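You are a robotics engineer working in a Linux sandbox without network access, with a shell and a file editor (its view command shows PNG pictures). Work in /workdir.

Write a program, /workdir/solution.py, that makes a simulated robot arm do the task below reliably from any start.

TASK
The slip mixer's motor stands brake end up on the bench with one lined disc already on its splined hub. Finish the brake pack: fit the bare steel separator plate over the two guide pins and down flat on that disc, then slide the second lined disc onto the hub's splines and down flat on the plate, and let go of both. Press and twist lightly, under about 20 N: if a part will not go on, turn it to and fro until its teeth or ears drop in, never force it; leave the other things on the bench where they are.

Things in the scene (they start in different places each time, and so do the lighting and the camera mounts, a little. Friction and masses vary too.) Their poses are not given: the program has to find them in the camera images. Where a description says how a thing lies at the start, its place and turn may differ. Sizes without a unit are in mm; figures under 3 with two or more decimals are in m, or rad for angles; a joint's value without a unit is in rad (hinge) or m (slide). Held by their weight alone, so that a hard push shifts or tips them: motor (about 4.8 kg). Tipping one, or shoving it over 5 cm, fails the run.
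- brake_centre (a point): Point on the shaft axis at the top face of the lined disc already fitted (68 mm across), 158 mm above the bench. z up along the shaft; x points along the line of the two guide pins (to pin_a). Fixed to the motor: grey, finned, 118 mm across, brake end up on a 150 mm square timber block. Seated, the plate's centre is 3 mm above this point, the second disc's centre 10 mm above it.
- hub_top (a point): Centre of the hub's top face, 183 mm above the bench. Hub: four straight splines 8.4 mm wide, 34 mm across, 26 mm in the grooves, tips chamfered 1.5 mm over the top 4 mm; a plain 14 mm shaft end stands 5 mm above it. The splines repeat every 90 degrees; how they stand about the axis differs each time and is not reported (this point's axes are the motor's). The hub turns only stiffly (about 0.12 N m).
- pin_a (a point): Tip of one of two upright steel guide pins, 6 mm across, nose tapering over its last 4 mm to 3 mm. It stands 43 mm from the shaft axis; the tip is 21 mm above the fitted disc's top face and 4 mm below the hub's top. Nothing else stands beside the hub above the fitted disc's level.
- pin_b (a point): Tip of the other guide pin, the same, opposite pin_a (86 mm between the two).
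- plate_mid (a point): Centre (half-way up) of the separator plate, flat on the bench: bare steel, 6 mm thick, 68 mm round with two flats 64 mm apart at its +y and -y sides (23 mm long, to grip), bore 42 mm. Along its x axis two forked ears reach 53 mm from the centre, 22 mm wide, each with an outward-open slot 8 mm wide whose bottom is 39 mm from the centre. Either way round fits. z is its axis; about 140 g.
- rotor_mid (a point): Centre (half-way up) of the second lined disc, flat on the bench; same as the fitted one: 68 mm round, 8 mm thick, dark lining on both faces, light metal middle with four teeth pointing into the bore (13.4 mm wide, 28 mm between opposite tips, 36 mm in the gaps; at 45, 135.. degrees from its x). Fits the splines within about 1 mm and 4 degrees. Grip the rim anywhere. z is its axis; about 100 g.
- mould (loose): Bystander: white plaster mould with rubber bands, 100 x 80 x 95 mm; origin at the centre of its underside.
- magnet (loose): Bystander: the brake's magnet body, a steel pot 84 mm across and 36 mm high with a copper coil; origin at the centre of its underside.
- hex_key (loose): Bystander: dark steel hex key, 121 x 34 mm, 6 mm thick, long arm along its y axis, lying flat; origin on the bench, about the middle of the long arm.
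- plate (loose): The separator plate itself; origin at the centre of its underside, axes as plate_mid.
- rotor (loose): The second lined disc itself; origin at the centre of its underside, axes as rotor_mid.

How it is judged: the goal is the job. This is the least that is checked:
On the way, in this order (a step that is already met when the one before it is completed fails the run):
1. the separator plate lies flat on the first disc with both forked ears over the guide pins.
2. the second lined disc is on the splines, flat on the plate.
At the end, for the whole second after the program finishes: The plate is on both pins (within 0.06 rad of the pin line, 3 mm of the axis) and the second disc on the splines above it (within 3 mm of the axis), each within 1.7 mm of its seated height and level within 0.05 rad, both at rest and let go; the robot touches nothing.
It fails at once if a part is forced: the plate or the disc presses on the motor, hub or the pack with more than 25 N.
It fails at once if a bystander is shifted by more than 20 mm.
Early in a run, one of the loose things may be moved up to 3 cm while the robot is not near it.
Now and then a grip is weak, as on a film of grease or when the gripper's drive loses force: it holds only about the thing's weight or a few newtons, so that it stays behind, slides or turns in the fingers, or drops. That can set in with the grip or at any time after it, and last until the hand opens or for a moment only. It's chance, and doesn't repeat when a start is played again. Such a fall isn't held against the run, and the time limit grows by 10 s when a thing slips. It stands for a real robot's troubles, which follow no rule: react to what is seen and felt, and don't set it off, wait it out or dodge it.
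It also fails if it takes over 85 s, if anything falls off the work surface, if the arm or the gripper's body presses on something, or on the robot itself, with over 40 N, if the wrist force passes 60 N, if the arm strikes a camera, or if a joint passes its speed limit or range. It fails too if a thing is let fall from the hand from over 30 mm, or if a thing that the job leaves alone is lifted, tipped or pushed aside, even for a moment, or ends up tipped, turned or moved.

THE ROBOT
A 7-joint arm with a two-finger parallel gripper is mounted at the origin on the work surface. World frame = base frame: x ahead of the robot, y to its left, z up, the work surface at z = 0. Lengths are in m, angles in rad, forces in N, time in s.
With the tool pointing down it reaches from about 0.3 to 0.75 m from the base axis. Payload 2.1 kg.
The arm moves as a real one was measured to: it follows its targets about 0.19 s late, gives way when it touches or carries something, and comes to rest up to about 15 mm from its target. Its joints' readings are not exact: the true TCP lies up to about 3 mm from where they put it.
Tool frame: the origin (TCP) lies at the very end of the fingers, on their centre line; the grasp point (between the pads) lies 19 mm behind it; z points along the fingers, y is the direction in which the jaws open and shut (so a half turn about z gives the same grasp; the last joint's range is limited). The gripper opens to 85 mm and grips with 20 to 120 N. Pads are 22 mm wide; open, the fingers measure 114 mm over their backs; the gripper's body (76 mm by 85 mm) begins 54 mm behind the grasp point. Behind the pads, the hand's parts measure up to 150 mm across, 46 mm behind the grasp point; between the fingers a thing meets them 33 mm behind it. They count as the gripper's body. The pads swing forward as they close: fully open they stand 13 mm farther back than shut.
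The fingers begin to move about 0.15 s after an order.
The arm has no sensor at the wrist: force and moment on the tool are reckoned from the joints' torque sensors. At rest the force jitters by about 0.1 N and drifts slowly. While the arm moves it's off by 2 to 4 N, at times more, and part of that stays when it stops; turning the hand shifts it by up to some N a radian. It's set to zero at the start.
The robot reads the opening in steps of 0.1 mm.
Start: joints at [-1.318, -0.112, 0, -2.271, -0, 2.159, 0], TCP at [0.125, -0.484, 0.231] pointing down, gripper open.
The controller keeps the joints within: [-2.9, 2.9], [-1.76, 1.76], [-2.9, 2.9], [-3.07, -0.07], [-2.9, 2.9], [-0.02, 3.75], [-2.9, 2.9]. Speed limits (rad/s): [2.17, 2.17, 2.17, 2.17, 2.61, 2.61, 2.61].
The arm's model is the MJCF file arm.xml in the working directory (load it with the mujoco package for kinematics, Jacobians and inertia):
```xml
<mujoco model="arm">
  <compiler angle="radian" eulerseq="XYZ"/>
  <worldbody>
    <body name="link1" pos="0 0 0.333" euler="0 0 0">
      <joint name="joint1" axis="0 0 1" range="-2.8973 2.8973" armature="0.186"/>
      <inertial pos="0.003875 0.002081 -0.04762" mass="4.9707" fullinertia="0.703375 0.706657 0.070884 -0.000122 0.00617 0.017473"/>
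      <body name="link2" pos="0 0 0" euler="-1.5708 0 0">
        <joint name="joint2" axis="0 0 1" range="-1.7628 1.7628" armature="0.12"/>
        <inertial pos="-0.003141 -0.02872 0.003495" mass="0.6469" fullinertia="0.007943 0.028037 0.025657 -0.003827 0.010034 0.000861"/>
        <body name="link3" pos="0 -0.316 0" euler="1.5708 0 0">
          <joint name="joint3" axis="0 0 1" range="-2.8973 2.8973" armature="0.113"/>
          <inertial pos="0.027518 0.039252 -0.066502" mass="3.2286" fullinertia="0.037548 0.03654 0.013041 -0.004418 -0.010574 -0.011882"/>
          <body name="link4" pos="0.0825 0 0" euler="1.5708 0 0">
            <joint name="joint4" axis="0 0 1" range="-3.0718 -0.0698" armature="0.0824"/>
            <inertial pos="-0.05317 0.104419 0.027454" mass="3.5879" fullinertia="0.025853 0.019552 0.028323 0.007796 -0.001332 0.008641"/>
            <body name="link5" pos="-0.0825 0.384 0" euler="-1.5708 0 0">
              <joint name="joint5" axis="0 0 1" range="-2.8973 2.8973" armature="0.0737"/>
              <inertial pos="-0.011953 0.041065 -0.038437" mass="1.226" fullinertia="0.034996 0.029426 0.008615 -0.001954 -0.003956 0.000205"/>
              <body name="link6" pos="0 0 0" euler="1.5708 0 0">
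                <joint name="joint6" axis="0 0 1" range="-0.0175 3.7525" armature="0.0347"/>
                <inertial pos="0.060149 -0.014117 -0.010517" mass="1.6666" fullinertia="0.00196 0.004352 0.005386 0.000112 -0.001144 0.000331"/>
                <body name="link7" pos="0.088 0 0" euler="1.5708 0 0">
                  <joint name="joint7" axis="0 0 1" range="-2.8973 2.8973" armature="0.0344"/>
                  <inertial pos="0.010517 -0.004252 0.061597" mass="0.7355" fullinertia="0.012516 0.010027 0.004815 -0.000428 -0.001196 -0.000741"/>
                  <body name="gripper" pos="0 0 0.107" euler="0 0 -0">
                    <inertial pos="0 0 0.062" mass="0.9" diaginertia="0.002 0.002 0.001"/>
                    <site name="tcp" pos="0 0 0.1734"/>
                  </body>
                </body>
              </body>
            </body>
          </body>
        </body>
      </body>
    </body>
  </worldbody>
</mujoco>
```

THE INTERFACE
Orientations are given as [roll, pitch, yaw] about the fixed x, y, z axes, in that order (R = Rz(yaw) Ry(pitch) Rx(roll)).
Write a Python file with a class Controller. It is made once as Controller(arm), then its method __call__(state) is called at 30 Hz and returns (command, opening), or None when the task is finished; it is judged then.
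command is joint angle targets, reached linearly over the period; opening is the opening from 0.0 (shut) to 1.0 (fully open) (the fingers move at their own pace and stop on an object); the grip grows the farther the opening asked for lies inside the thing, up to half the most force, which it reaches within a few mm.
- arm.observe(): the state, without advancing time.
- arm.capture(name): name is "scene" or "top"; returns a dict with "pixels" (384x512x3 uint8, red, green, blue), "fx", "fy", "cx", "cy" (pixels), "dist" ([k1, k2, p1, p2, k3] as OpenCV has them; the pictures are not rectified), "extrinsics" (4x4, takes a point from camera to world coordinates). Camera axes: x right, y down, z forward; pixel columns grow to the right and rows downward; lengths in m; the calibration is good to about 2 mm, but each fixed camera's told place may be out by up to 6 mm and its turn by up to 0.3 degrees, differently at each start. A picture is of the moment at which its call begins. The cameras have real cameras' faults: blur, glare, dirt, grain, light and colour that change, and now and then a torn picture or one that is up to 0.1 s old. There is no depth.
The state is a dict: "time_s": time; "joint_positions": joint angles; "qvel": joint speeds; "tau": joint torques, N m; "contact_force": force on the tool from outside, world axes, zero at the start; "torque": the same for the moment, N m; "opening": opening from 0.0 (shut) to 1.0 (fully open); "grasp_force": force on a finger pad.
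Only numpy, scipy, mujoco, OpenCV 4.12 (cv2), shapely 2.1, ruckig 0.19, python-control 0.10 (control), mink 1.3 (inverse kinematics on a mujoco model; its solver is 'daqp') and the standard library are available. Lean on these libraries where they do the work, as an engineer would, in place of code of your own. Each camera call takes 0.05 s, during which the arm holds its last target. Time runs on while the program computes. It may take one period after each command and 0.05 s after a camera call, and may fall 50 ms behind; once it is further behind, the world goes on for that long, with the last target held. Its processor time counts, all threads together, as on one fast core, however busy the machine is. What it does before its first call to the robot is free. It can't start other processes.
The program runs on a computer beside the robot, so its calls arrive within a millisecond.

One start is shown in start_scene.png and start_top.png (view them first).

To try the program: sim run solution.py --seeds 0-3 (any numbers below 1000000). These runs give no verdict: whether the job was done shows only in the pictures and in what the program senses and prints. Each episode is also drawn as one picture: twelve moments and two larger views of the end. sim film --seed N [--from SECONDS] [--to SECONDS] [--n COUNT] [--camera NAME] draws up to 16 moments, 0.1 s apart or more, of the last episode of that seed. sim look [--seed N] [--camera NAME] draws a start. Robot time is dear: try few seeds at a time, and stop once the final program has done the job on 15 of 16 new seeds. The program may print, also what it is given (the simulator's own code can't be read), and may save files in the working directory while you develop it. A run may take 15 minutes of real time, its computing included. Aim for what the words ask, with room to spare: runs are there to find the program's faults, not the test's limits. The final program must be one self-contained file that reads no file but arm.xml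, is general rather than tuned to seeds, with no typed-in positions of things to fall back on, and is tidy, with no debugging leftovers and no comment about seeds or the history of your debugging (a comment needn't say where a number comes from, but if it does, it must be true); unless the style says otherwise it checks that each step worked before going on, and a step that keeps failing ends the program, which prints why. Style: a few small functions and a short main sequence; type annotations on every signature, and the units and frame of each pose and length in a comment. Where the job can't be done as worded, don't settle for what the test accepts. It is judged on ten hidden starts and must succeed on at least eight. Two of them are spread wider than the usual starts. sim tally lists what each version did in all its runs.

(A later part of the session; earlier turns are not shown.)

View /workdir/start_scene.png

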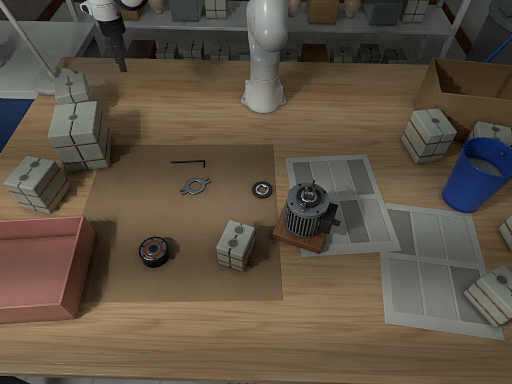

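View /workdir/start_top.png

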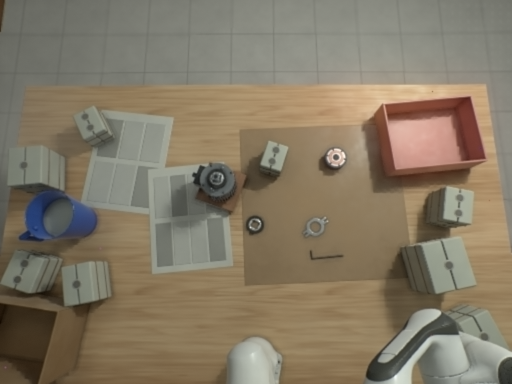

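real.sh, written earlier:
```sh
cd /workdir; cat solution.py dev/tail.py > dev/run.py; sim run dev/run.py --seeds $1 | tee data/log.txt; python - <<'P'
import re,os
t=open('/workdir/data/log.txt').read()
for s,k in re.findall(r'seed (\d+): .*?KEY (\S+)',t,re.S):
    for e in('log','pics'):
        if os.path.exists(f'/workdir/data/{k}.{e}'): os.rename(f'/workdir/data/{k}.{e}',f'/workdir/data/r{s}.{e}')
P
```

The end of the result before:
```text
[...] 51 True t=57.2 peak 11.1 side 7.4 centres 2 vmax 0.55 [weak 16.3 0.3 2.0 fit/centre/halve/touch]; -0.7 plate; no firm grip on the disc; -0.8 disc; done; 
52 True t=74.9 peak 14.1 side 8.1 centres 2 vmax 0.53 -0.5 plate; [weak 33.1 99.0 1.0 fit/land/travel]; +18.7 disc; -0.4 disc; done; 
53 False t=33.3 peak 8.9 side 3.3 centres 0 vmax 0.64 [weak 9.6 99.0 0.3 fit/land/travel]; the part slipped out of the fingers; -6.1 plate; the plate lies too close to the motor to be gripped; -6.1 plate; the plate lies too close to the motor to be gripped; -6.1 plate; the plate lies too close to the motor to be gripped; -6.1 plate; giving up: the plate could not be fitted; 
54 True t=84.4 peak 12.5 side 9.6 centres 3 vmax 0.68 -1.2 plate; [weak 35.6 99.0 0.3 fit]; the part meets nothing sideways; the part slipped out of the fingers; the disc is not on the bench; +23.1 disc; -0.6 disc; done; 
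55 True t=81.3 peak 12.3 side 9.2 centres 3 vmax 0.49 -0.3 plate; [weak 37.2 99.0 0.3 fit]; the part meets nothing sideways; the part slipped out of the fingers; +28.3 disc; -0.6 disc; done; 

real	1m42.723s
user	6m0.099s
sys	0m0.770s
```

```bash
cd /workdir; python dev/an2.py 13 disc 20 32; python dev/an2.py 15 disc 30 50; python dev/an2.py 39 disc 60 80; python dev/an2.py 35 disc 42 56; python dev/an2.py 42 disc 43 58; python dev/an2.py 50 plate 8 18;python dev/an2.py 24 disc 62 68; python dev/pl.py data/mock40.pkl 34 39
```

View /workdir/data/a.png

```text
== 13
20.4 take_stock/feel_pack/rise      lvl 168.2 op 0.560 gf 0 hand [-0.1 -1.7] 25 part [-224.3 -368.6   -0. ] [88.6  0. ] [0. 0. 0.]
21.4 take_stock                     lvl 238.8 op 1.000 gf 0 hand [-0.  -1.6] 25 part [-224.3 -368.6   -0. ] [88.6  0. ] [0. 0. 0.]
21.5 fetch/approach/travel/rise     lvl 239.0 op 1.000 gf 0 hand [-0.1 -1.6] 25 part [-224.3 -368.6   -0. ] [88.6  0. ] [0. 0. 0.]
24.6 fetch/approach/travel          lvl 123.6 op 1.000 gf 0 hand [-221.3 -372.9] -24 part [-224.3 -368.6   -0. ] [88.6  0. ] [0. 0. 0.]
26.1 fetch                          lvl 14.6 op 1.000 gf 0 hand [-221.1 -373.4] -24 part [-224.3 -368.6   -0. ] [88.6  0. ] [0. 0. 0.]
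27.1 fetch/lower/touch              lvl -0.7 op 1.000 gf 4 hand [-222.4 -373.1] -24 part [-224.3 -368.6   -0. ] [88.6  0. ] [-3.1  1.   9. ]
28.1 fetch/grip                     lvl 0.1 op 0.757 gf 60 hand [-220.7 -373.4] -24 part [-225.1 -370.7    0. ] [88.5  0. ] [-0.8  0.1  2.5]
28.6 take_stock/release             lvl 6.3 op 1.000 gf 0 hand [-220.8 -373.4] -24 part [-225.3 -370.7   -0. ] [88.5  0. ] [0. 0. 0.]
29.6 take_stock                     lvl 122.3 op 1.000 gf 0 hand [-221.9 -373.2] -24 part [-225.3 -370.7   -0. ] [88.5  0. ] [0. 0. 0.]
31.7 fetch/approach/travel          lvl 123.0 op 1.000 gf 0 hand [-222.8 -376. ] 22 part [-225.3 -370.7   -0. ] [88.5  0. ] [0. 0. 0.]
== 15
30.8 fetch/lower/touch              lvl -0.5 op 1.000 gf 1 hand [-116.1 -410.6] 12 part [-111.  -405.6   -0. ] [87.8  0. ] [-1.  -0.3  2.8]
31.8 fetch/grip                     lvl 0.0 op 0.760 gf 60 hand [-115.1 -409.3] 12 part [-110.5 -407.4    0. ] [87.2  0. ] [-0.9 -0.   1.5]
32.7 fit/land/travel/rise           lvl 197.1 op 0.759 gf 60 hand [-115.3 -409.3] 12 part [-110.6 -407.4  196.8] [87.1  0.2] [-0.   0.  -0.9]
34.9 fit/land/travel                lvl 195.3 op 0.760 gf 60 hand [-4.2 -0.2] -13 part [ -0.2   0.6 195.5] [62.1  0.1] [ 0.  0. -1.]
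35.8 fit/land/set_down/lower/touch  lvl 182.8 op 0.759 gf 60 hand [-4.6 -0.4] -13 part [ -0.5   0.5 183. ] [62.1  0.1] [-0.1 -0.  -0.9]
36.2 fit/rise                       lvl 183.8 op 0.759 gf 60 hand [-3.8 -0. ] -13 part [  0.2   0.9 184. ] [62.1  0.1] [ 0.  0. -1.]
37.4 fit                            lvl 184.3 op 0.758 gf 60 hand [-4.3 -0.3] 36 part [ -1.    4.2 184.5] [110.5   0.1] [-0.  0. -1.]
39.0 fit/centre/halve/touch         lvl 184.7 op 0.757 gf 60 hand [-11.   -3.8] 35 part [ -7.7   0.5 184.9] [110.4   0.1] [ 1.5  2.1 -1.5]
39.5 fit/centre/halve               lvl 184.2 op 0.757 gf 60 hand [-4.6 -0.5] 35 part [ -1.3   3.9 184.3] [110.3   0.1] [ 0.3 -0.4 -1. ]
40.9 fit/centre/halve/touch         lvl 184.4 op 0.757 gf 60 hand [ -0.5 -10.8] 35 part [  2.9  -6.4 184.4] [110.3   0.1] [ 0.2 -0.2 -1. ]
41.4 fit/centre/halve               lvl 185.1 op 0.757 gf 60 hand [-3.4 -3.7] 35 part [ -0.1   0.7 185.1] [110.3   0.1] [-0.3  0.4 -1. ]
41.7 fit                            lvl 184.9 op 0.757 gf 60 hand [-0.2 -1.4] 35 part [ -0.2   0.6 184.8] [110.3   0.1] [ 0.4 -0.5 -1. ]
42.0 fit/set_down/lower/touch       lvl 183.5 op 0.757 gf 60 hand [-0.6 -1.7] 35 part [ -0.7   0.3 183.5] [110.3   0.2] [-0.1  0.1 -1. ]
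44.9 fit/slide                      lvl 182.9 op 0.759 gf 0 hand [-0.  -2.2] -32 part [ -0.   -0.5 183. ] [42.6  0.1] [ 0.5 -8.5 14.7]
45.8 take_stock/put_back/rise       lvl 194.6 op 0.757 gf 60 hand [-0.5 -1.6] -33 part [ -0.4   0.1 194.6] [41.9  0.1] [ 0.3  0.5 -1. ]
46.1 take_stock/put_back/travel/rise lvl 204.9 op 0.758 gf 0 hand [-0.5 -1.7] -33 part [ -0.5   0.  204.6] [41.9  0.1] [ 0.2  0.3 -0.9]
48.6 take_stock/put_back/travel     lvl 55.5 op 0.757 gf 60 hand [-114.7 -409.2] 12 part [-112.6 -408.    55.4] [87.1  0.2] [ 0.1 -0.5 -1. ]
== 39
60.7 fetch/grip                     lvl 0.2 op 0.758 gf 60 hand [ -88.1 -293.2] 12 part [ -88.5 -293.3    0. ] [62.6  0. ] [-1.   0.1  2.5]
61.6 fit/land/travel/rise           lvl 197.8 op 0.757 gf 60 hand [ -88.3 -293.2] 12 part [ -87.8 -293.3  197. ] [62.6  0.2] [ 0.1 -0.5 -0.9]
63.6 fit/land/travel                lvl 194.1 op 0.757 gf 60 hand [0.4 1.4] -29 part [  1.7  -1.1 193.5] [21.8  0.3] [ 0.2  0.4 -1. ]
64.5 fit/land/set_down/lower/touch  lvl 183.8 op 0.757 gf 60 hand [0.9 1.5] -29 part [  2.1  -1.  183.1] [21.8  0.2] [-0.2 -0.4 -0.9]
64.9 fit/rise                       lvl 185.6 op 0.757 gf 60 hand [1.2 1.6] -29 part [  2.4  -0.9 184.9] [21.8  0.2] [ 0.2  0.4 -1. ]
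66.1 fit                            lvl 185.5 op 0.757 gf 60 hand [1.  1.6] 19 part [  2.4   1.  184.7] [69.9  0.2] [ 0.2 -0.5 -1. ]
67.6 fit/centre/halve/touch         lvl 185.6 op 0.757 gf 60 hand [-7.2  4.9] 19 part [ -5.9   4.4 184.8] [70.   0.2] [ 1.5  0.6 -1. ]
68.1 fit/centre/halve               lvl 184.8 op 0.757 gf 60 hand [-0.   2.2] 19 part [  1.4   1.6 183.9] [69.8  0.3] [-0.1  0.4 -1. ]
69.6 fit/centre/halve/touch         lvl 185.6 op 0.757 gf 60 hand [-4.  -5.9] 19 part [ -2.7  -6.5 184.6] [70.2  0.2] [ 1.5  0.8 -1. ]
70.1 fit/centre/halve               lvl 184.8 op 0.757 gf 60 hand [-1.   1.1] 19 part [  0.4   0.6 183.7] [70.3  0.3] [ 0.1 -0.4 -1. ]
70.4 fit                            lvl 185.5 op 0.757 gf 60 hand [-1.4  0.5] 19 part [  0.   -0.1 184.5] [70.3  0.3] [ 0.2 -0.5 -1. ]
70.8 fit/set_down/lower/touch       lvl 184.1 op 0.757 gf 60 hand [-1.6  0.4] 19 part [ -0.2  -0.2 183.1] [70.2  0.3] [ 0.2 -0.4 -0.9]
73.0 fit/slide                      lvl 183.8 op 0.758 gf 60 hand [-1.9  1.6] -31 part [ -0.7  -1.  182.8] [19.9  0.8] [ 4.3 16.4 -2.1]
73.6 take_stock/put_back/rise       lvl 194.1 op 0.757 gf 60 hand [-0.8  0.1] -34 part [  0.3  -2.6 193.2] [17.   0.9] [ 0.3  0.4 -1. ]
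74.0 take_stock/put_back/travel/rise lvl 205.2 op 0.757 gf 60 hand [-0.8  0.7] -34 part [  0.3  -2.  203.9] [17.   0.9] [ 0.2  0.4 -1. ]
76.1 take_stock/put_back/travel     lvl 55.4 op 0.757 gf 60 hand [ -87.7 -293.2] 12 part [ -86.7 -293.    54.8] [63.3  0.8] [-0.1  0.5 -1. ]
79.1 take_stock/put_back/lower/touch lvl 0.9 op 0.757 gf 60 hand [ -87.8 -293.3] 12 part [ -87.1 -293.1    0.2] [63.4  0.4] [-0.4 -1.8  1.9]
79.6 take_stock/release             lvl 7.4 op 1.000 gf 0 hand [ -87.2 -293.3] 12 part [ -86.7 -293.    -0. ] [63.4  0. ] [0. 0. 0.]
== 35
42.0 take_stock/regrip/lower/touch  lvl 166.0 op 1.000 gf 0 hand [1.8 1.3] 35 part [ -6.1   1.9 180.8] [177.6  32.3] [0. 0. 0.]
43.0 take_stock/regrip/grip         lvl 165.3 op 0.714 gf 60 hand [-0.7  8.4] 34 part [ -6.5   2.2 181.7] [178.6  34.3] [-0.2  0.5  0.8]
43.9 take_stock/put_back/rise       lvl 191.4 op 0.705 gf 60 hand [-0.6  8.4] 34 part [ -6.3   2.1 207.9] [178.9  35.5] [ 0.  0. -1.]
44.3 take_stock/put_back/travel/rise lvl 205.7 op 0.701 gf 60 hand [-0.5  8.5] 34 part [ -6.3   2.  222.1] [179.   36.1] [-0. -0. -1.]
46.7 take_stock/put_back/travel     lvl 53.6 op 0.665 gf 60 hand [  98.  -292.1] -14 part [  88.9 -292.6   70.7] [132.6  41.4] [ 0. -0. -1.]
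47.2 take_stock/put_back/lower/touch lvl 45.6 op 0.651 gf 60 hand [  98.1 -292.2] -14 part [  88.8 -292.8   63. ] [133.1  43. ] [-0.  0. -1.]
47.7 take_stock/release             lvl 52.4 op 1.000 gf 0 hand [  98.3 -292.4] -14 part [  75.7 -314.5   34. ] [169.4  89.1] [0. 0. 0.]
48.6 take_stock                     lvl 121.2 op 1.000 gf 0 hand [  98.1 -292.4] -14 part [  75.1 -313.8   33.9] [174.1  90. ] [0. 0. 0.]
50.0 fetch/approach/sight/travel/rise lvl 207.0 op 1.000 gf 0 hand [  98.3 -292.4] -14 part [  74.8 -313.8   33.9] [174.1  90. ] [0. 0. 0.]
52.4 fetch/approach/sight/travel    lvl 243.6 op 1.000 gf 0 hand [-361.7 -710. ] -75 part [  74.8 -313.8   33.9] [174.1  90. ] [0. 0. 0.]
52.4 fetch/approach/sight/travel/rise lvl 243.5 op 1.000 gf 0 hand [-361.7 -710. ] -75 part [  74.8 -313.8   33.9] [174.1  90. ] [0. 0. 0.]
55.9 fetch/approach/sight/travel    lvl 237.4 op 1.000 gf 0 hand [2.  0.2] 34 part [  74.8 -313.8   33.9] [174.1  90. ] [0. 0. 0.]
== 42
43.5 fit/sink                       lvl 163.7 op 0.801 gf 0 hand [-3.4 -1.2] 40 part [ -1.1   0.7 183. ] [93.5  0. ] [-3.8  1.   9.1]
43.9 take_stock/release             lvl 170.0 op 1.000 gf 0 hand [-2.6 -0.6] 40 part [ -3.    2.9 181. ] [91.3 16.7] [0. 0. 0.]
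44.3 take_stock/feel_pack/rise      lvl 183.9 op 1.000 gf 0 hand [-3.2 -1.7] 40 part [ -3.8   3.8 179.7] [88.4 28.9] [0. 0. 0.]
45.1 take_stock/feel_pack           lvl 200.1 op 0.560 gf 0 hand [-0.3 -1. ] 40 part [ -3.8   3.8 179.7] [88.4 28.9] [0. 0. 0.]
46.5 take_stock/feel_pack/lower/touch lvl 177.6 op 0.561 gf 1 hand [-0.1 -1.1] 40 part [ -3.9   4.  180.1] [87.5 30. ] [-1.3  0.8  3.8]
46.9 take_stock/feel_pack/rise      lvl 181.5 op 0.560 gf 0 hand [ 0.4 -1. ] 40 part [ -3.4   4.1 179.7] [88.1 28.9] [0. 0. 0.]
47.4 take_stock/regrip/release      lvl 191.5 op 1.000 gf 0 hand [ 0.3 -1. ] 40 part [ -3.4   4.1 179.7] [88.1 28.9] [0. 0. 0.]
48.1 take_stock/regrip              lvl 191.5 op 1.000 gf 0 hand [ 0.2 -1. ] 28 part [ -3.4   4.1 179.7] [88.1 28.9] [0. 0. 0.]
49.7 take_stock/regrip/lower/touch  lvl 165.9 op 1.000 gf 0 hand [ 0.2 -1.1] 29 part [ -3.4   4.1 179.7] [88.1 28.9] [0. 0. 0.]
50.7 take_stock/regrip/grip         lvl 164.5 op 0.671 gf 60 hand [-2.1  8. ] 28 part [ -3.7   5.7 180.6] [85.1 34.1] [-1.6  0.6  2.5]
51.6 take_stock/put_back/rise       lvl 192.1 op 0.655 gf 60 hand [-1.9  8. ] 29 part [ -3.5   5.6 208.4] [84.4 36.6] [ 0. -0. -1.]
52.0 take_stock/put_back/travel/rise lvl 205.9 op 0.647 gf 60 hand [-1.8  8.1] 28 part [ -3.4   5.6 221.9] [83.9 37.7] [ 0.  0. -1.]
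53.8 take_stock/put_back/travel     lvl 229.0 op 0.550 gf 0 hand [ -46.9 -357.3] -11 part [ -20.8 -245.9    8. ] [-53.1 180. ] [0. 0. 0.]
54.2 take_stock/release             lvl 239.2 op 1.000 gf 0 hand [ -46.9 -357.2] -11 part [ -20.8 -245.9    8. ] [-53.1 180. ] [0. 0. 0.]
54.5 take_stock                     lvl 238.9 op 1.000 gf 0 hand [ -47.  -357.2] -11 part [ -20.8 -245.9    8. ] [-53.1 180. ] [0. 0. 0.]
54.5 fetch/approach/sight/travel/rise lvl 238.9 op 1.000 gf 0 hand [ -47.  -357.2] -11 part [ -20.8 -245.9    8. ] [-53.1 180. ] [0. 0. 0.]
57.5 fetch/approach/sight/travel    lvl 245.3 op 1.000 gf 0 hand [-475.6 -705.7] -75 part [ -20.8 -245.9    8. ] [-53.1 180. ] [0. 0. 0.]
57.5 fetch/approach/sight/travel/rise lvl 245.1 op 1.000 gf 0 hand [-475.7 -705.6] -75 part [ -20.8 -245.9    8. ] [-53.1 180. ] [0. 0. 0.]
== 50
8.0 fit/land/travel/rise           lvl 199.1 op 0.713 gf 60 hand [-158. -624.] -74 part [-158.1 -621.6  198.8] [-74.    0.3] [ 0.  -0.  -1.2]
10.6 fit/land/travel                lvl 195.1 op 0.669 gf 0 hand [-0.8 -4.5] 3 part [ -56.2 -125.8    6. ] [-57.9 180. ] [0. 0. 0.]
11.1 take_stock/release             lvl 202.6 op 1.000 gf 0 hand [-0.7 -4.4] 3 part [ -56.2 -125.8    6. ] [-57.9 180. ] [0. 0. 0.]
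11.1 take_stock/feel_pack/rise      lvl 202.6 op 1.000 gf 0 hand [-0.7 -4.5] 3 part [ -56.2 -125.8    6. ] [-57.9 180. ] [0. 0. 0.]
11.8 take_stock/feel_pack           lvl 200.1 op 0.560 gf 0 hand [-0.6 -4.2] 3 part [ -56.2 -125.8    6. ] [-57.9 180. ] [0. 0. 0.]
14.2 take_stock/feel_pack/lower/touch lvl 157.6 op 0.560 gf 0 hand [-0.9 -3.9] 3 part [ -56.2 -125.8    6. ] [-57.9 180. ] [-1.4 -1.1  4.1]
14.7 take_stock/feel_pack/rise      lvl 161.8 op 0.560 gf 0 hand [-0.5 -3.7] 3 part [ -56.2 -125.8    6. ] [-57.9 180. ] [0. 0. 0.]
15.5 take_stock                     lvl 236.3 op 1.000 gf 0 hand [-1.  -3.9] 3 part [ -56.2 -125.8    6. ] [-57.9 180. ] [0. 0. 0.]
15.5 fetch/approach/sight/travel/rise lvl 236.4 op 1.000 gf 0 hand [-1.  -3.9] 3 part [ -56.2 -125.8    6. ] [-57.9 180. ] [0. 0. 0.]
== 24
62.3 fit/centre/halve               lvl 185.1 op 0.759 gf 60 hand [-2.6 -1.9] 54 part [ -0.5   0.3 184.9] [99.4  0.5] [-0. -0. -1.]
63.8 fit/centre/halve/touch         lvl 184.8 op 0.759 gf 60 hand [-0.4 -9. ] 54 part [  1.7  -6.8 184.6] [99.4  0.5] [ 0.2  2.1 -1.3]
64.4 fit/centre/halve               lvl 185.6 op 0.759 gf 60 hand [-2.9 -1.8] 54 part [ -0.7   0.4 185.4] [99.4  0.4] [-0.  0. -1.]
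64.7 fit                            lvl 185.2 op 0.759 gf 60 hand [-0.9 -0.5] 54 part [ -0.2  -0.3 184.9] [99.4  0.4] [-0. -0. -1.]
65.9 fit/set_down/lower/touch       lvl 164.4 op 0.759 gf 60 hand [-0.6 -0.3] 54 part [  0.1  -0.  164.2] [99.4  0.3] [-0.9 -0.6  1.2]
66.4 fit/set_down/sink              lvl 164.2 op 0.759 gf 60 hand [-0.8 -0.4] 54 part [ -0.   -0.1 164. ] [99.4  0. ] [2.  0.3 7.1]
66.9 take_stock/release             lvl 170.5 op 1.000 gf 0 hand [-0.8 -0.4] 54 part [ -0.1  -0.1 164. ] [99.5  0. ] [0. 0. 0.]
67.3 take_stock/feel_pack/rise      lvl 185.3 op 1.000 gf 0 hand [-1.9 -2.2] 54 part [ -0.1  -0.1 164. ] [99.5  0. ] [0. 0. 0.]
67.8 take_stock/feel_pack           lvl 200.2 op 0.560 gf 0 hand [-0.3  0.2] 54 part [ -0.1  -0.1 164. ] [99.5  0. ] [0. 0. 0.]
```

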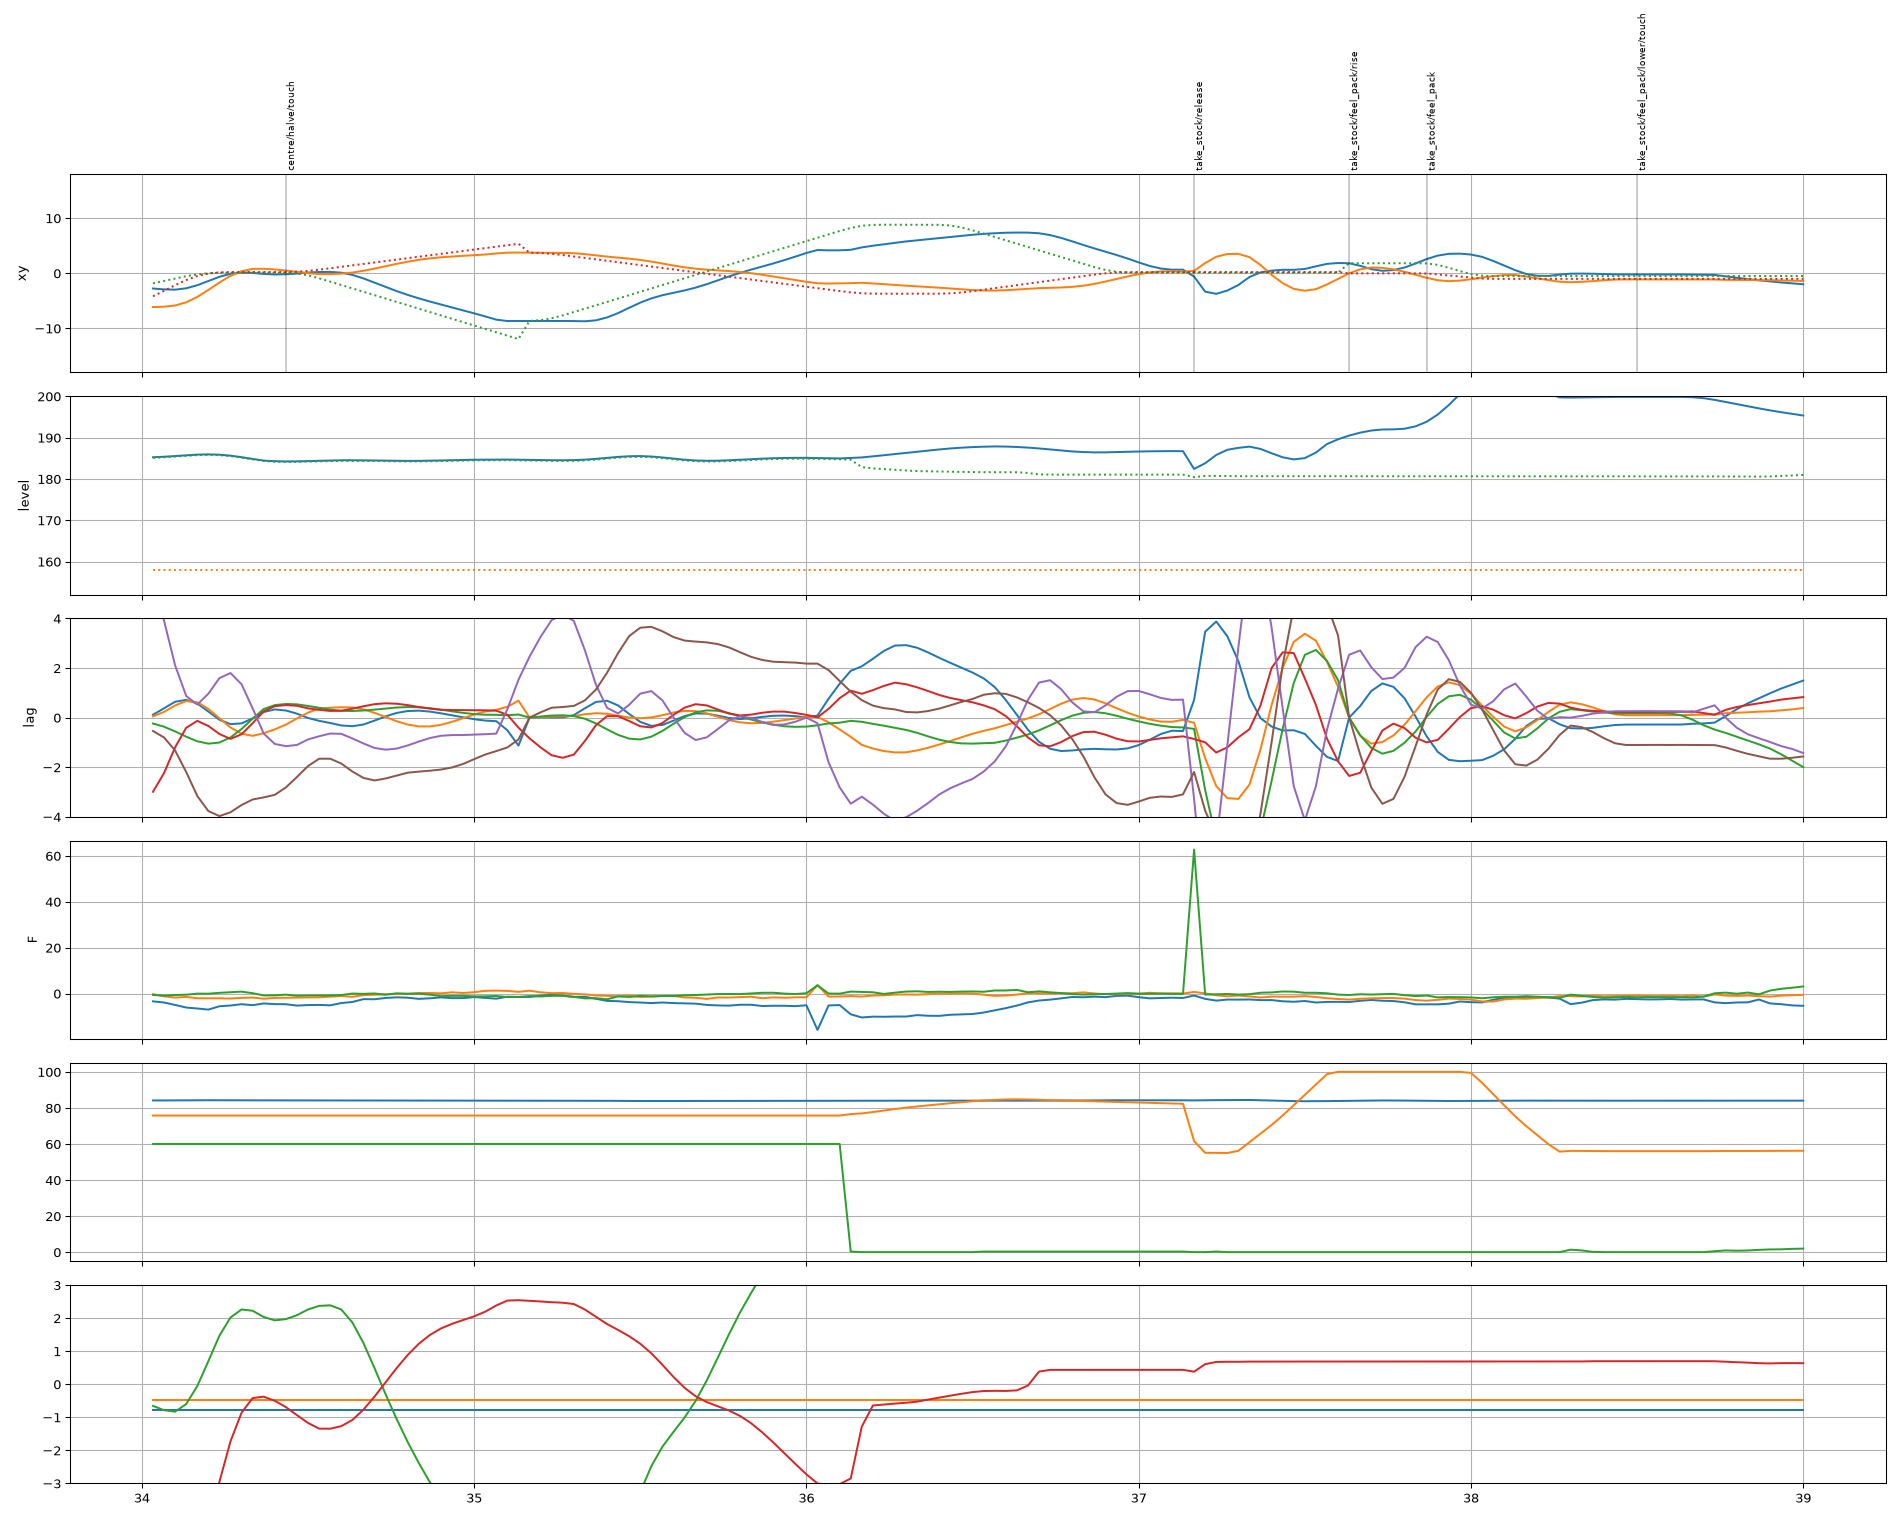

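```bash
cd /workdir; PYTHONPATH=dev python - <<'E'
from ed import Ed
e=Ed(); rep,between=e.rep,e.between
rep("        force, arrived = self.force, 0  # N before the move; periods since the path's end\n","        limit, arrived = max(FORCE_LIMIT, self.load + 3), 0  # N; periods since the path's end\n")
rep("if np.linalg.norm(self.force - force) > 18:","if self.load > limit:")
rep("        self.check_grip()\n        return False\n","        if fast:\n            self.tare = np.median(self.forces, 0)\n        self.check_grip()\n        return False\n")
rep("        self.force = np.median(self.forces, 0)\n","        self.load = np.linalg.norm(np.median(self.forces, 0) - self.tare)  # N\n")
rep("        self.forces = deque(maxlen=3)  # N, the last few readings\n","        self.forces = deque(maxlen=3)  # N, the last few readings\n        self.tare = np.zeros(3)  # N, the reading when last at rest in free air\n")
rep("SEAT_TOLERANCE = 0.003","FORCE_LIMIT = 18.0  # N, at which any move is broken off\nSEAT_TOLERANCE = 0.003")
rep("return dropped() or abs(hand.lag[5]) > 0.004 + 0.06 * part.twist","return dropped() or hand.load > 13 or abs(hand.lag[5]) > 0.004 + 0.06 * part.twist")
e.save()
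m=Ed('/workdir/dev/m1.py'); m.rep("if p[2]>.003: raise","if p[2]>.009 or .2<p[4]<2.9: raise"); m.save()
m=Ed('/workdir/dev/mock.py'); m.rep("s.grip=max(0,-u) if abs(d.qvel[7])<.005 else 0","s.grip=max(0,-u+100*d.qvel[7]*3)"); m.save()
E
time bash dev/real.sh 1-4; python dev/an.py 1 2 3 4; sim tally
```

```text
seed 1: ran (49.6 s, 0.17 s of it while the program computed)
  peaks (forces smoothed over 0.04 s; joint_speed as a share of its limit): {'wrist_N': 7.91, 'joint_speed': 0.47}
  printed:
    KEY k0.321888
    the pack's top is -1.0 mm from that of a seated plate
    the pack's top is -1.2 mm from that of a seated disc
    the brake pack is complete
seed 2: ran (82.5 s, 0.63 s of it while the program computed)
  peaks (forces smoothed over 0.04 s; joint_speed as a share of its limit): {'wrist_N': 7.33, 'joint_speed': 0.48}
  printed:
    KEY k0.333317
    the plate will not pass the shaft end
    the plate will not pass the shaft end
    the plate will not pass the shaft end
    the plate will not pass the shaft end
    giving up: the plate could not be fitted
seed 3: ran (46.5 s, 0.23 s of it while the program computed)
  peaks (forces smoothed over 0.04 s; joint_speed as a share of its limit): {'wrist_N': 9.72, 'joint_speed': 0.54}
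  printed:
    KEY k0.346347
    the pack's top is -1.3 mm from that of a seated plate
    the pack's top is -1.1 mm from that of a seated disc
    the brake pack is complete
seed 4: ran (58.75 s, 0.92 s of it while the program computed)
  peaks (forces smoothed over 0.04 s; joint_speed as a share of its limit): {'wrist_N': 8.41, 'joint_speed': 0.57}
  printed:
    KEY k0.322944
    no firm grip on the plate
    no firm grip on the plate
    the pack's top is -1.5 mm from that of a seated plate
    the pack's top is -1.1 mm from that of a seated disc
    the brake pack is complete
seed 1 drawn, picture: /workdir/pics/film_26_1.png
seed 2 drawn, picture: /workdir/pics/film_26_2.png
seed 3 drawn, picture: /workdir/pics/film_26_3.png
seed 4 drawn, picture: /workdir/pics/film_26_4.png
4 run
== 1
6.2 fetch/lower/touch [517.49  14.96] yaw -2.5 lvl -0.6 datum 0.0 op 1.000
7.2 fetch/grip [524.77  15.15] yaw -2.5 lvl 0.9 datum 0.9 op 0.716
11.0 fit/land/set_down/lower/touch [566.53 332.44] yaw 30.9 lvl 178.8 datum 0.9 op 0.716
11.6 fit/land/set_down/sink [566.52 332.43] yaw 30.9 lvl 178.1 datum 0.9 op 0.716
      hit [573.24 335.49] lvl 180.0
      hit [564.86 329.97] lvl 181.2
      hit [567.55 334.53] lvl 179.8
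      hit [572.99 325.9 ] lvl 179.9
15.9 centred [570.51 330.3 ] yaw 30.9 ahead 0.00 lvl 179.8
17.6 fit/set_down/lower/touch [570.58 330.74] yaw 30.9 lvl 158.3 datum 0.9 op 0.716
18.1 fit/set_down/sink [570.71 330.74] yaw 31.0 lvl 157.9 datum 0.9 op 0.716
21.6 take_stock/feel_pack/lower/touch [570.94 330.05] yaw 30.9 lvl 163.1 datum 0.9 op 0.560
28.7 fetch/lower/touch [ 469.84 -307.23] yaw -30.0 lvl -1.5 datum 0.9 op 1.000
29.7 fetch/grip [ 476.31 -311.39] yaw -30.0 lvl 0.2 datum 1.1 op 0.759
34.1 fit/land/set_down/lower/touch [570.6  330.45] yaw 30.8 lvl 182.8 datum 1.1 op 0.759
      hit [569.2  336.12] lvl 184.8
      hit [573.2  321.84] lvl 184.5
      hit [559.97 326.82] lvl 184.8
      hit [574.22 329.51] lvl 184.5
40.2 centred [567.15 328.02] yaw 79.1 ahead 0.31 lvl 185.0
40.8 fit/set_down/lower/touch [567.03 327.73] yaw 79.0 lvl 183.0 datum 1.1 op 0.759
42.6 fit/slide [566.61 327.63] yaw 38.7 lvl 181.2 datum 1.1 op 0.759
43.9 fit/sink [566.77 327.92] yaw 37.5 lvl 163.9 datum 1.1 op 0.759
47.0 take_stock/feel_pack/lower/touch [567.4  328.38] yaw 37.5 lvl 170.9 datum 1.1 op 0.560
== 2
6.9 fetch/lower/touch [558.49 -42.23] yaw 50.3 lvl -0.6 datum 0.0 op 1.000
7.9 fetch/grip [565.42 -42.78] yaw 50.3 lvl 0.8 datum 0.8 op 0.713
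11.6 fit/land/set_down/lower/touch [603.35 160.72] yaw -28.5 lvl 188.0 datum 0.8 op 0.713
15.0 fit/land/slide [596.69 164.43] yaw -28.6 lvl 187.8 datum 0.8 op 0.713
21.6 take_stock/put_back/lower/touch [566.02 -42.62] yaw 50.3 lvl 0.0 datum 0.8 op 0.713
26.2 fetch/lower/touch [566.2  -44.71] yaw 49.6 lvl -1.3 datum 0.8 op 1.000
27.2 fetch/grip [572.99 -45.28] yaw 49.6 lvl -0.1 datum 0.7 op 0.711
30.9 fit/land/set_down/lower/touch [603.41 160.58] yaw -28.5 lvl 188.0 datum 0.7 op 0.711
34.3 fit/land/slide [596.64 164.49] yaw -28.6 lvl 187.8 datum 0.7 op 0.711
40.9 take_stock/put_back/lower/touch [573.5  -45.13] yaw 49.6 lvl 0.0 datum 0.7 op 0.711
45.7 fetch/lower/touch [573.28 -47.68] yaw 49.1 lvl -1.2 datum 0.7 op 1.000
46.7 fetch/grip [580.16 -48.25] yaw 49.1 lvl 0.1 datum 0.8 op 0.711
50.4 fit/land/set_down/lower/touch [603.34 160.71] yaw -28.5 lvl 188.0 datum 0.8 op 0.711
53.7 fit/land/slide [596.66 164.48] yaw -28.6 lvl 187.8 datum 0.8 op 0.711
60.3 take_stock/put_back/lower/touch [580.65 -48.14] yaw 49.1 lvl 0.0 datum 0.8 op 0.711
65.1 fetch/lower/touch [580.41 -50.48] yaw 48.9 lvl -1.3 datum 0.8 op 1.000
66.1 fetch/grip [587.23 -51.08] yaw 48.9 lvl -0.0 datum 0.8 op 0.713
69.8 fit/land/set_down/lower/touch [603.46 160.9 ] yaw -28.5 lvl 187.9 datum 0.8 op 0.711
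73.1 fit/land/slide [596.66 164.53] yaw -28.6 lvl 187.7 datum 0.8 op 0.711
79.7 take_stock/put_back/lower/touch [587.76 -50.95] yaw 48.9 lvl -0.0 datum 0.8 op 0.711
== 3
6.6 fetch/lower/touch [ 573.91 -399.61] yaw 35.1 lvl -0.4 datum 0.0 op 1.000
7.6 fetch/grip [ 578.75 -402.76] yaw 35.1 lvl 1.3 datum 1.3 op 0.716
13.2 fit/land/set_down/lower/touch [452.1  222.54] yaw 5.5 lvl 158.0 datum 1.3 op 0.716
13.7 fit/land/set_down/sink [452.32 222.65] yaw 5.4 lvl 157.8 datum 1.3 op 0.716
      hit [451.56 224.63] lvl 159.2
      hit [452.91 222.46] lvl 159.7
15.2 centred [452.23 223.48] yaw 5.4 ahead 0.00 lvl 159.9
15.9 fit/sink [451.87 222.86] yaw 5.3 lvl 157.8 datum 1.3 op 0.716
19.4 take_stock/feel_pack/lower/touch [452.64 223.6 ] yaw 5.3 lvl 162.6 datum 1.3 op 0.560
25.2 fetch/lower/touch [424.92 -34.19] yaw -20.0 lvl -2.0 datum 1.3 op 1.000
26.2 fetch/grip [431.44 -34.71] yaw -20.0 lvl -0.4 datum 0.9 op 0.759
29.7 fit/land/set_down/lower/touch [452.69 223.31] yaw 5.4 lvl 182.8 datum 0.9 op 0.759
      hit [452.34 234.85] lvl 183.9
      hit [452.67 220.1 ] lvl 184.8
      hit [446.23 228.24] lvl 185.0
      hit [461.02 227.94] lvl 184.3
35.9 centred [453.61 227.49] yaw 53.6 ahead -5.19 lvl 184.8
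      hit [453.39 227.79] lvl 184.8
36.5 fit/set_down/lower/touch [453.69 227.55] yaw 53.5 lvl 182.8 datum 0.9 op 0.759
39.4 fit/slide [454.68 221.97] yaw -13.4 lvl 181.0 datum 0.9 op 0.759
40.8 fit/sink [455.3  221.78] yaw -14.7 lvl 163.8 datum 0.9 op 0.759
43.9 take_stock/feel_pack/lower/touch [450.82 223.09] yaw -14.7 lvl 171.0 datum 0.9 op 0.560
== 4
6.0 fetch/lower/touch [ 512.46 -352.29] yaw -40.4 lvl -0.4 datum 0.0 op 1.000
7.0 fetch/grip [ 517.24 -356.97] yaw -40.4 lvl 1.1 datum 0.0 op 0.743
12.3 fetch/lower/touch [ 511.7  -358.12] yaw -40.0 lvl -0.4 datum 0.0 op 1.000
13.3 fetch/grip [ 517.34 -361.66] yaw -40.0 lvl 1.2 datum 0.0 op 0.742
18.6 fetch/lower/touch [ 512.61 -362.4 ] yaw -40.0 lvl -0.4 datum 0.0 op 1.000
19.6 fetch/grip [ 519.13 -365.2 ] yaw -40.0 lvl 1.2 datum 1.2 op 0.716
24.4 fit/land/set_down/lower/touch [495.5  242.75] yaw -28.6 lvl 177.0 datum 1.2 op 0.716
25.8 fit/land/set_down/sink [497.8  241.99] yaw -28.8 lvl 157.8 datum 1.2 op 0.716
      hit [498.48 243.42] lvl 159.6
      hit [497.81 241.64] lvl 159.7
27.1 centred [498.08 242.5 ] yaw -28.7 ahead 0.00 lvl 160.2
27.9 fit/sink [497.78 242.04] yaw -28.7 lvl 157.9 datum 1.2 op 0.716
31.4 take_stock/feel_pack/lower/touch [498.1  242.83] yaw -28.7 lvl 162.6 datum 1.2 op 0.560
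37.6 fetch/lower/touch [479.27 -49.52] yaw -0.1 lvl -1.8 datum 1.2 op 1.000
38.6 fetch/grip [486.02 -50.19] yaw -0.1 lvl -0.5 datum 0.8 op 0.759
42.1 fit/land/set_down/lower/touch [498.11 242.37] yaw -28.6 lvl 183.0 datum 0.8 op 0.759
      hit [504.49 243.72] lvl 184.9
      hit [490.37 240.2 ] lvl 185.1
      hit [495.   247.83] lvl 184.7
      hit [498.73 233.29] lvl 184.9
47.9 centred [497.69 240.75] yaw 19.5 ahead 2.30 lvl 184.9
48.6 fit/set_down/lower/touch [497.92 240.88] yaw 19.5 lvl 182.6 datum 0.8 op 0.759
51.6 fit/slide [497.78 242.95] yaw -50.9 lvl 180.9 datum 0.8 op 0.759
53.0 fit/sink [498.18 243.2 ] yaw -52.2 lvl 163.9 datum 0.8 op 0.759
56.1 take_stock/feel_pack/lower/touch [500.19 241.54] yaw -52.2 lvl 171.0 datum 0.8 op 0.560
version 1, dev/grab.py: 1 runs, on seeds 0; peak wrist force 0 N, highest fall 0 mm, largest shift of a thing to be left alone 0 mm
version 2, dev/grab.py: 19 runs, on seeds 1-19; peak wrist force 0 N, highest fall 0 mm, largest shift of a thing to be left alone 0 mm
version 3, dev/exp1.py: 1 runs, on seeds 0; peak wrist force 18 N, highest fall 0 mm, largest shift of a thing to be left alone 0 mm
version 4, dev/run.py: 1 runs, on seeds 0; peak wrist force 16 N, highest fall 0 mm, largest shift of a thing to be left alone 0 mm
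version 5, dev/run.py: 4 runs, on seeds 1-4; peak wrist force 10 N, highest fall 0 mm, largest shift of a thing to be left alone 0 mm
The program as it stands hasn't run.

real	3m53.355s
user	0m0.117s
sys	0m0.038s
```

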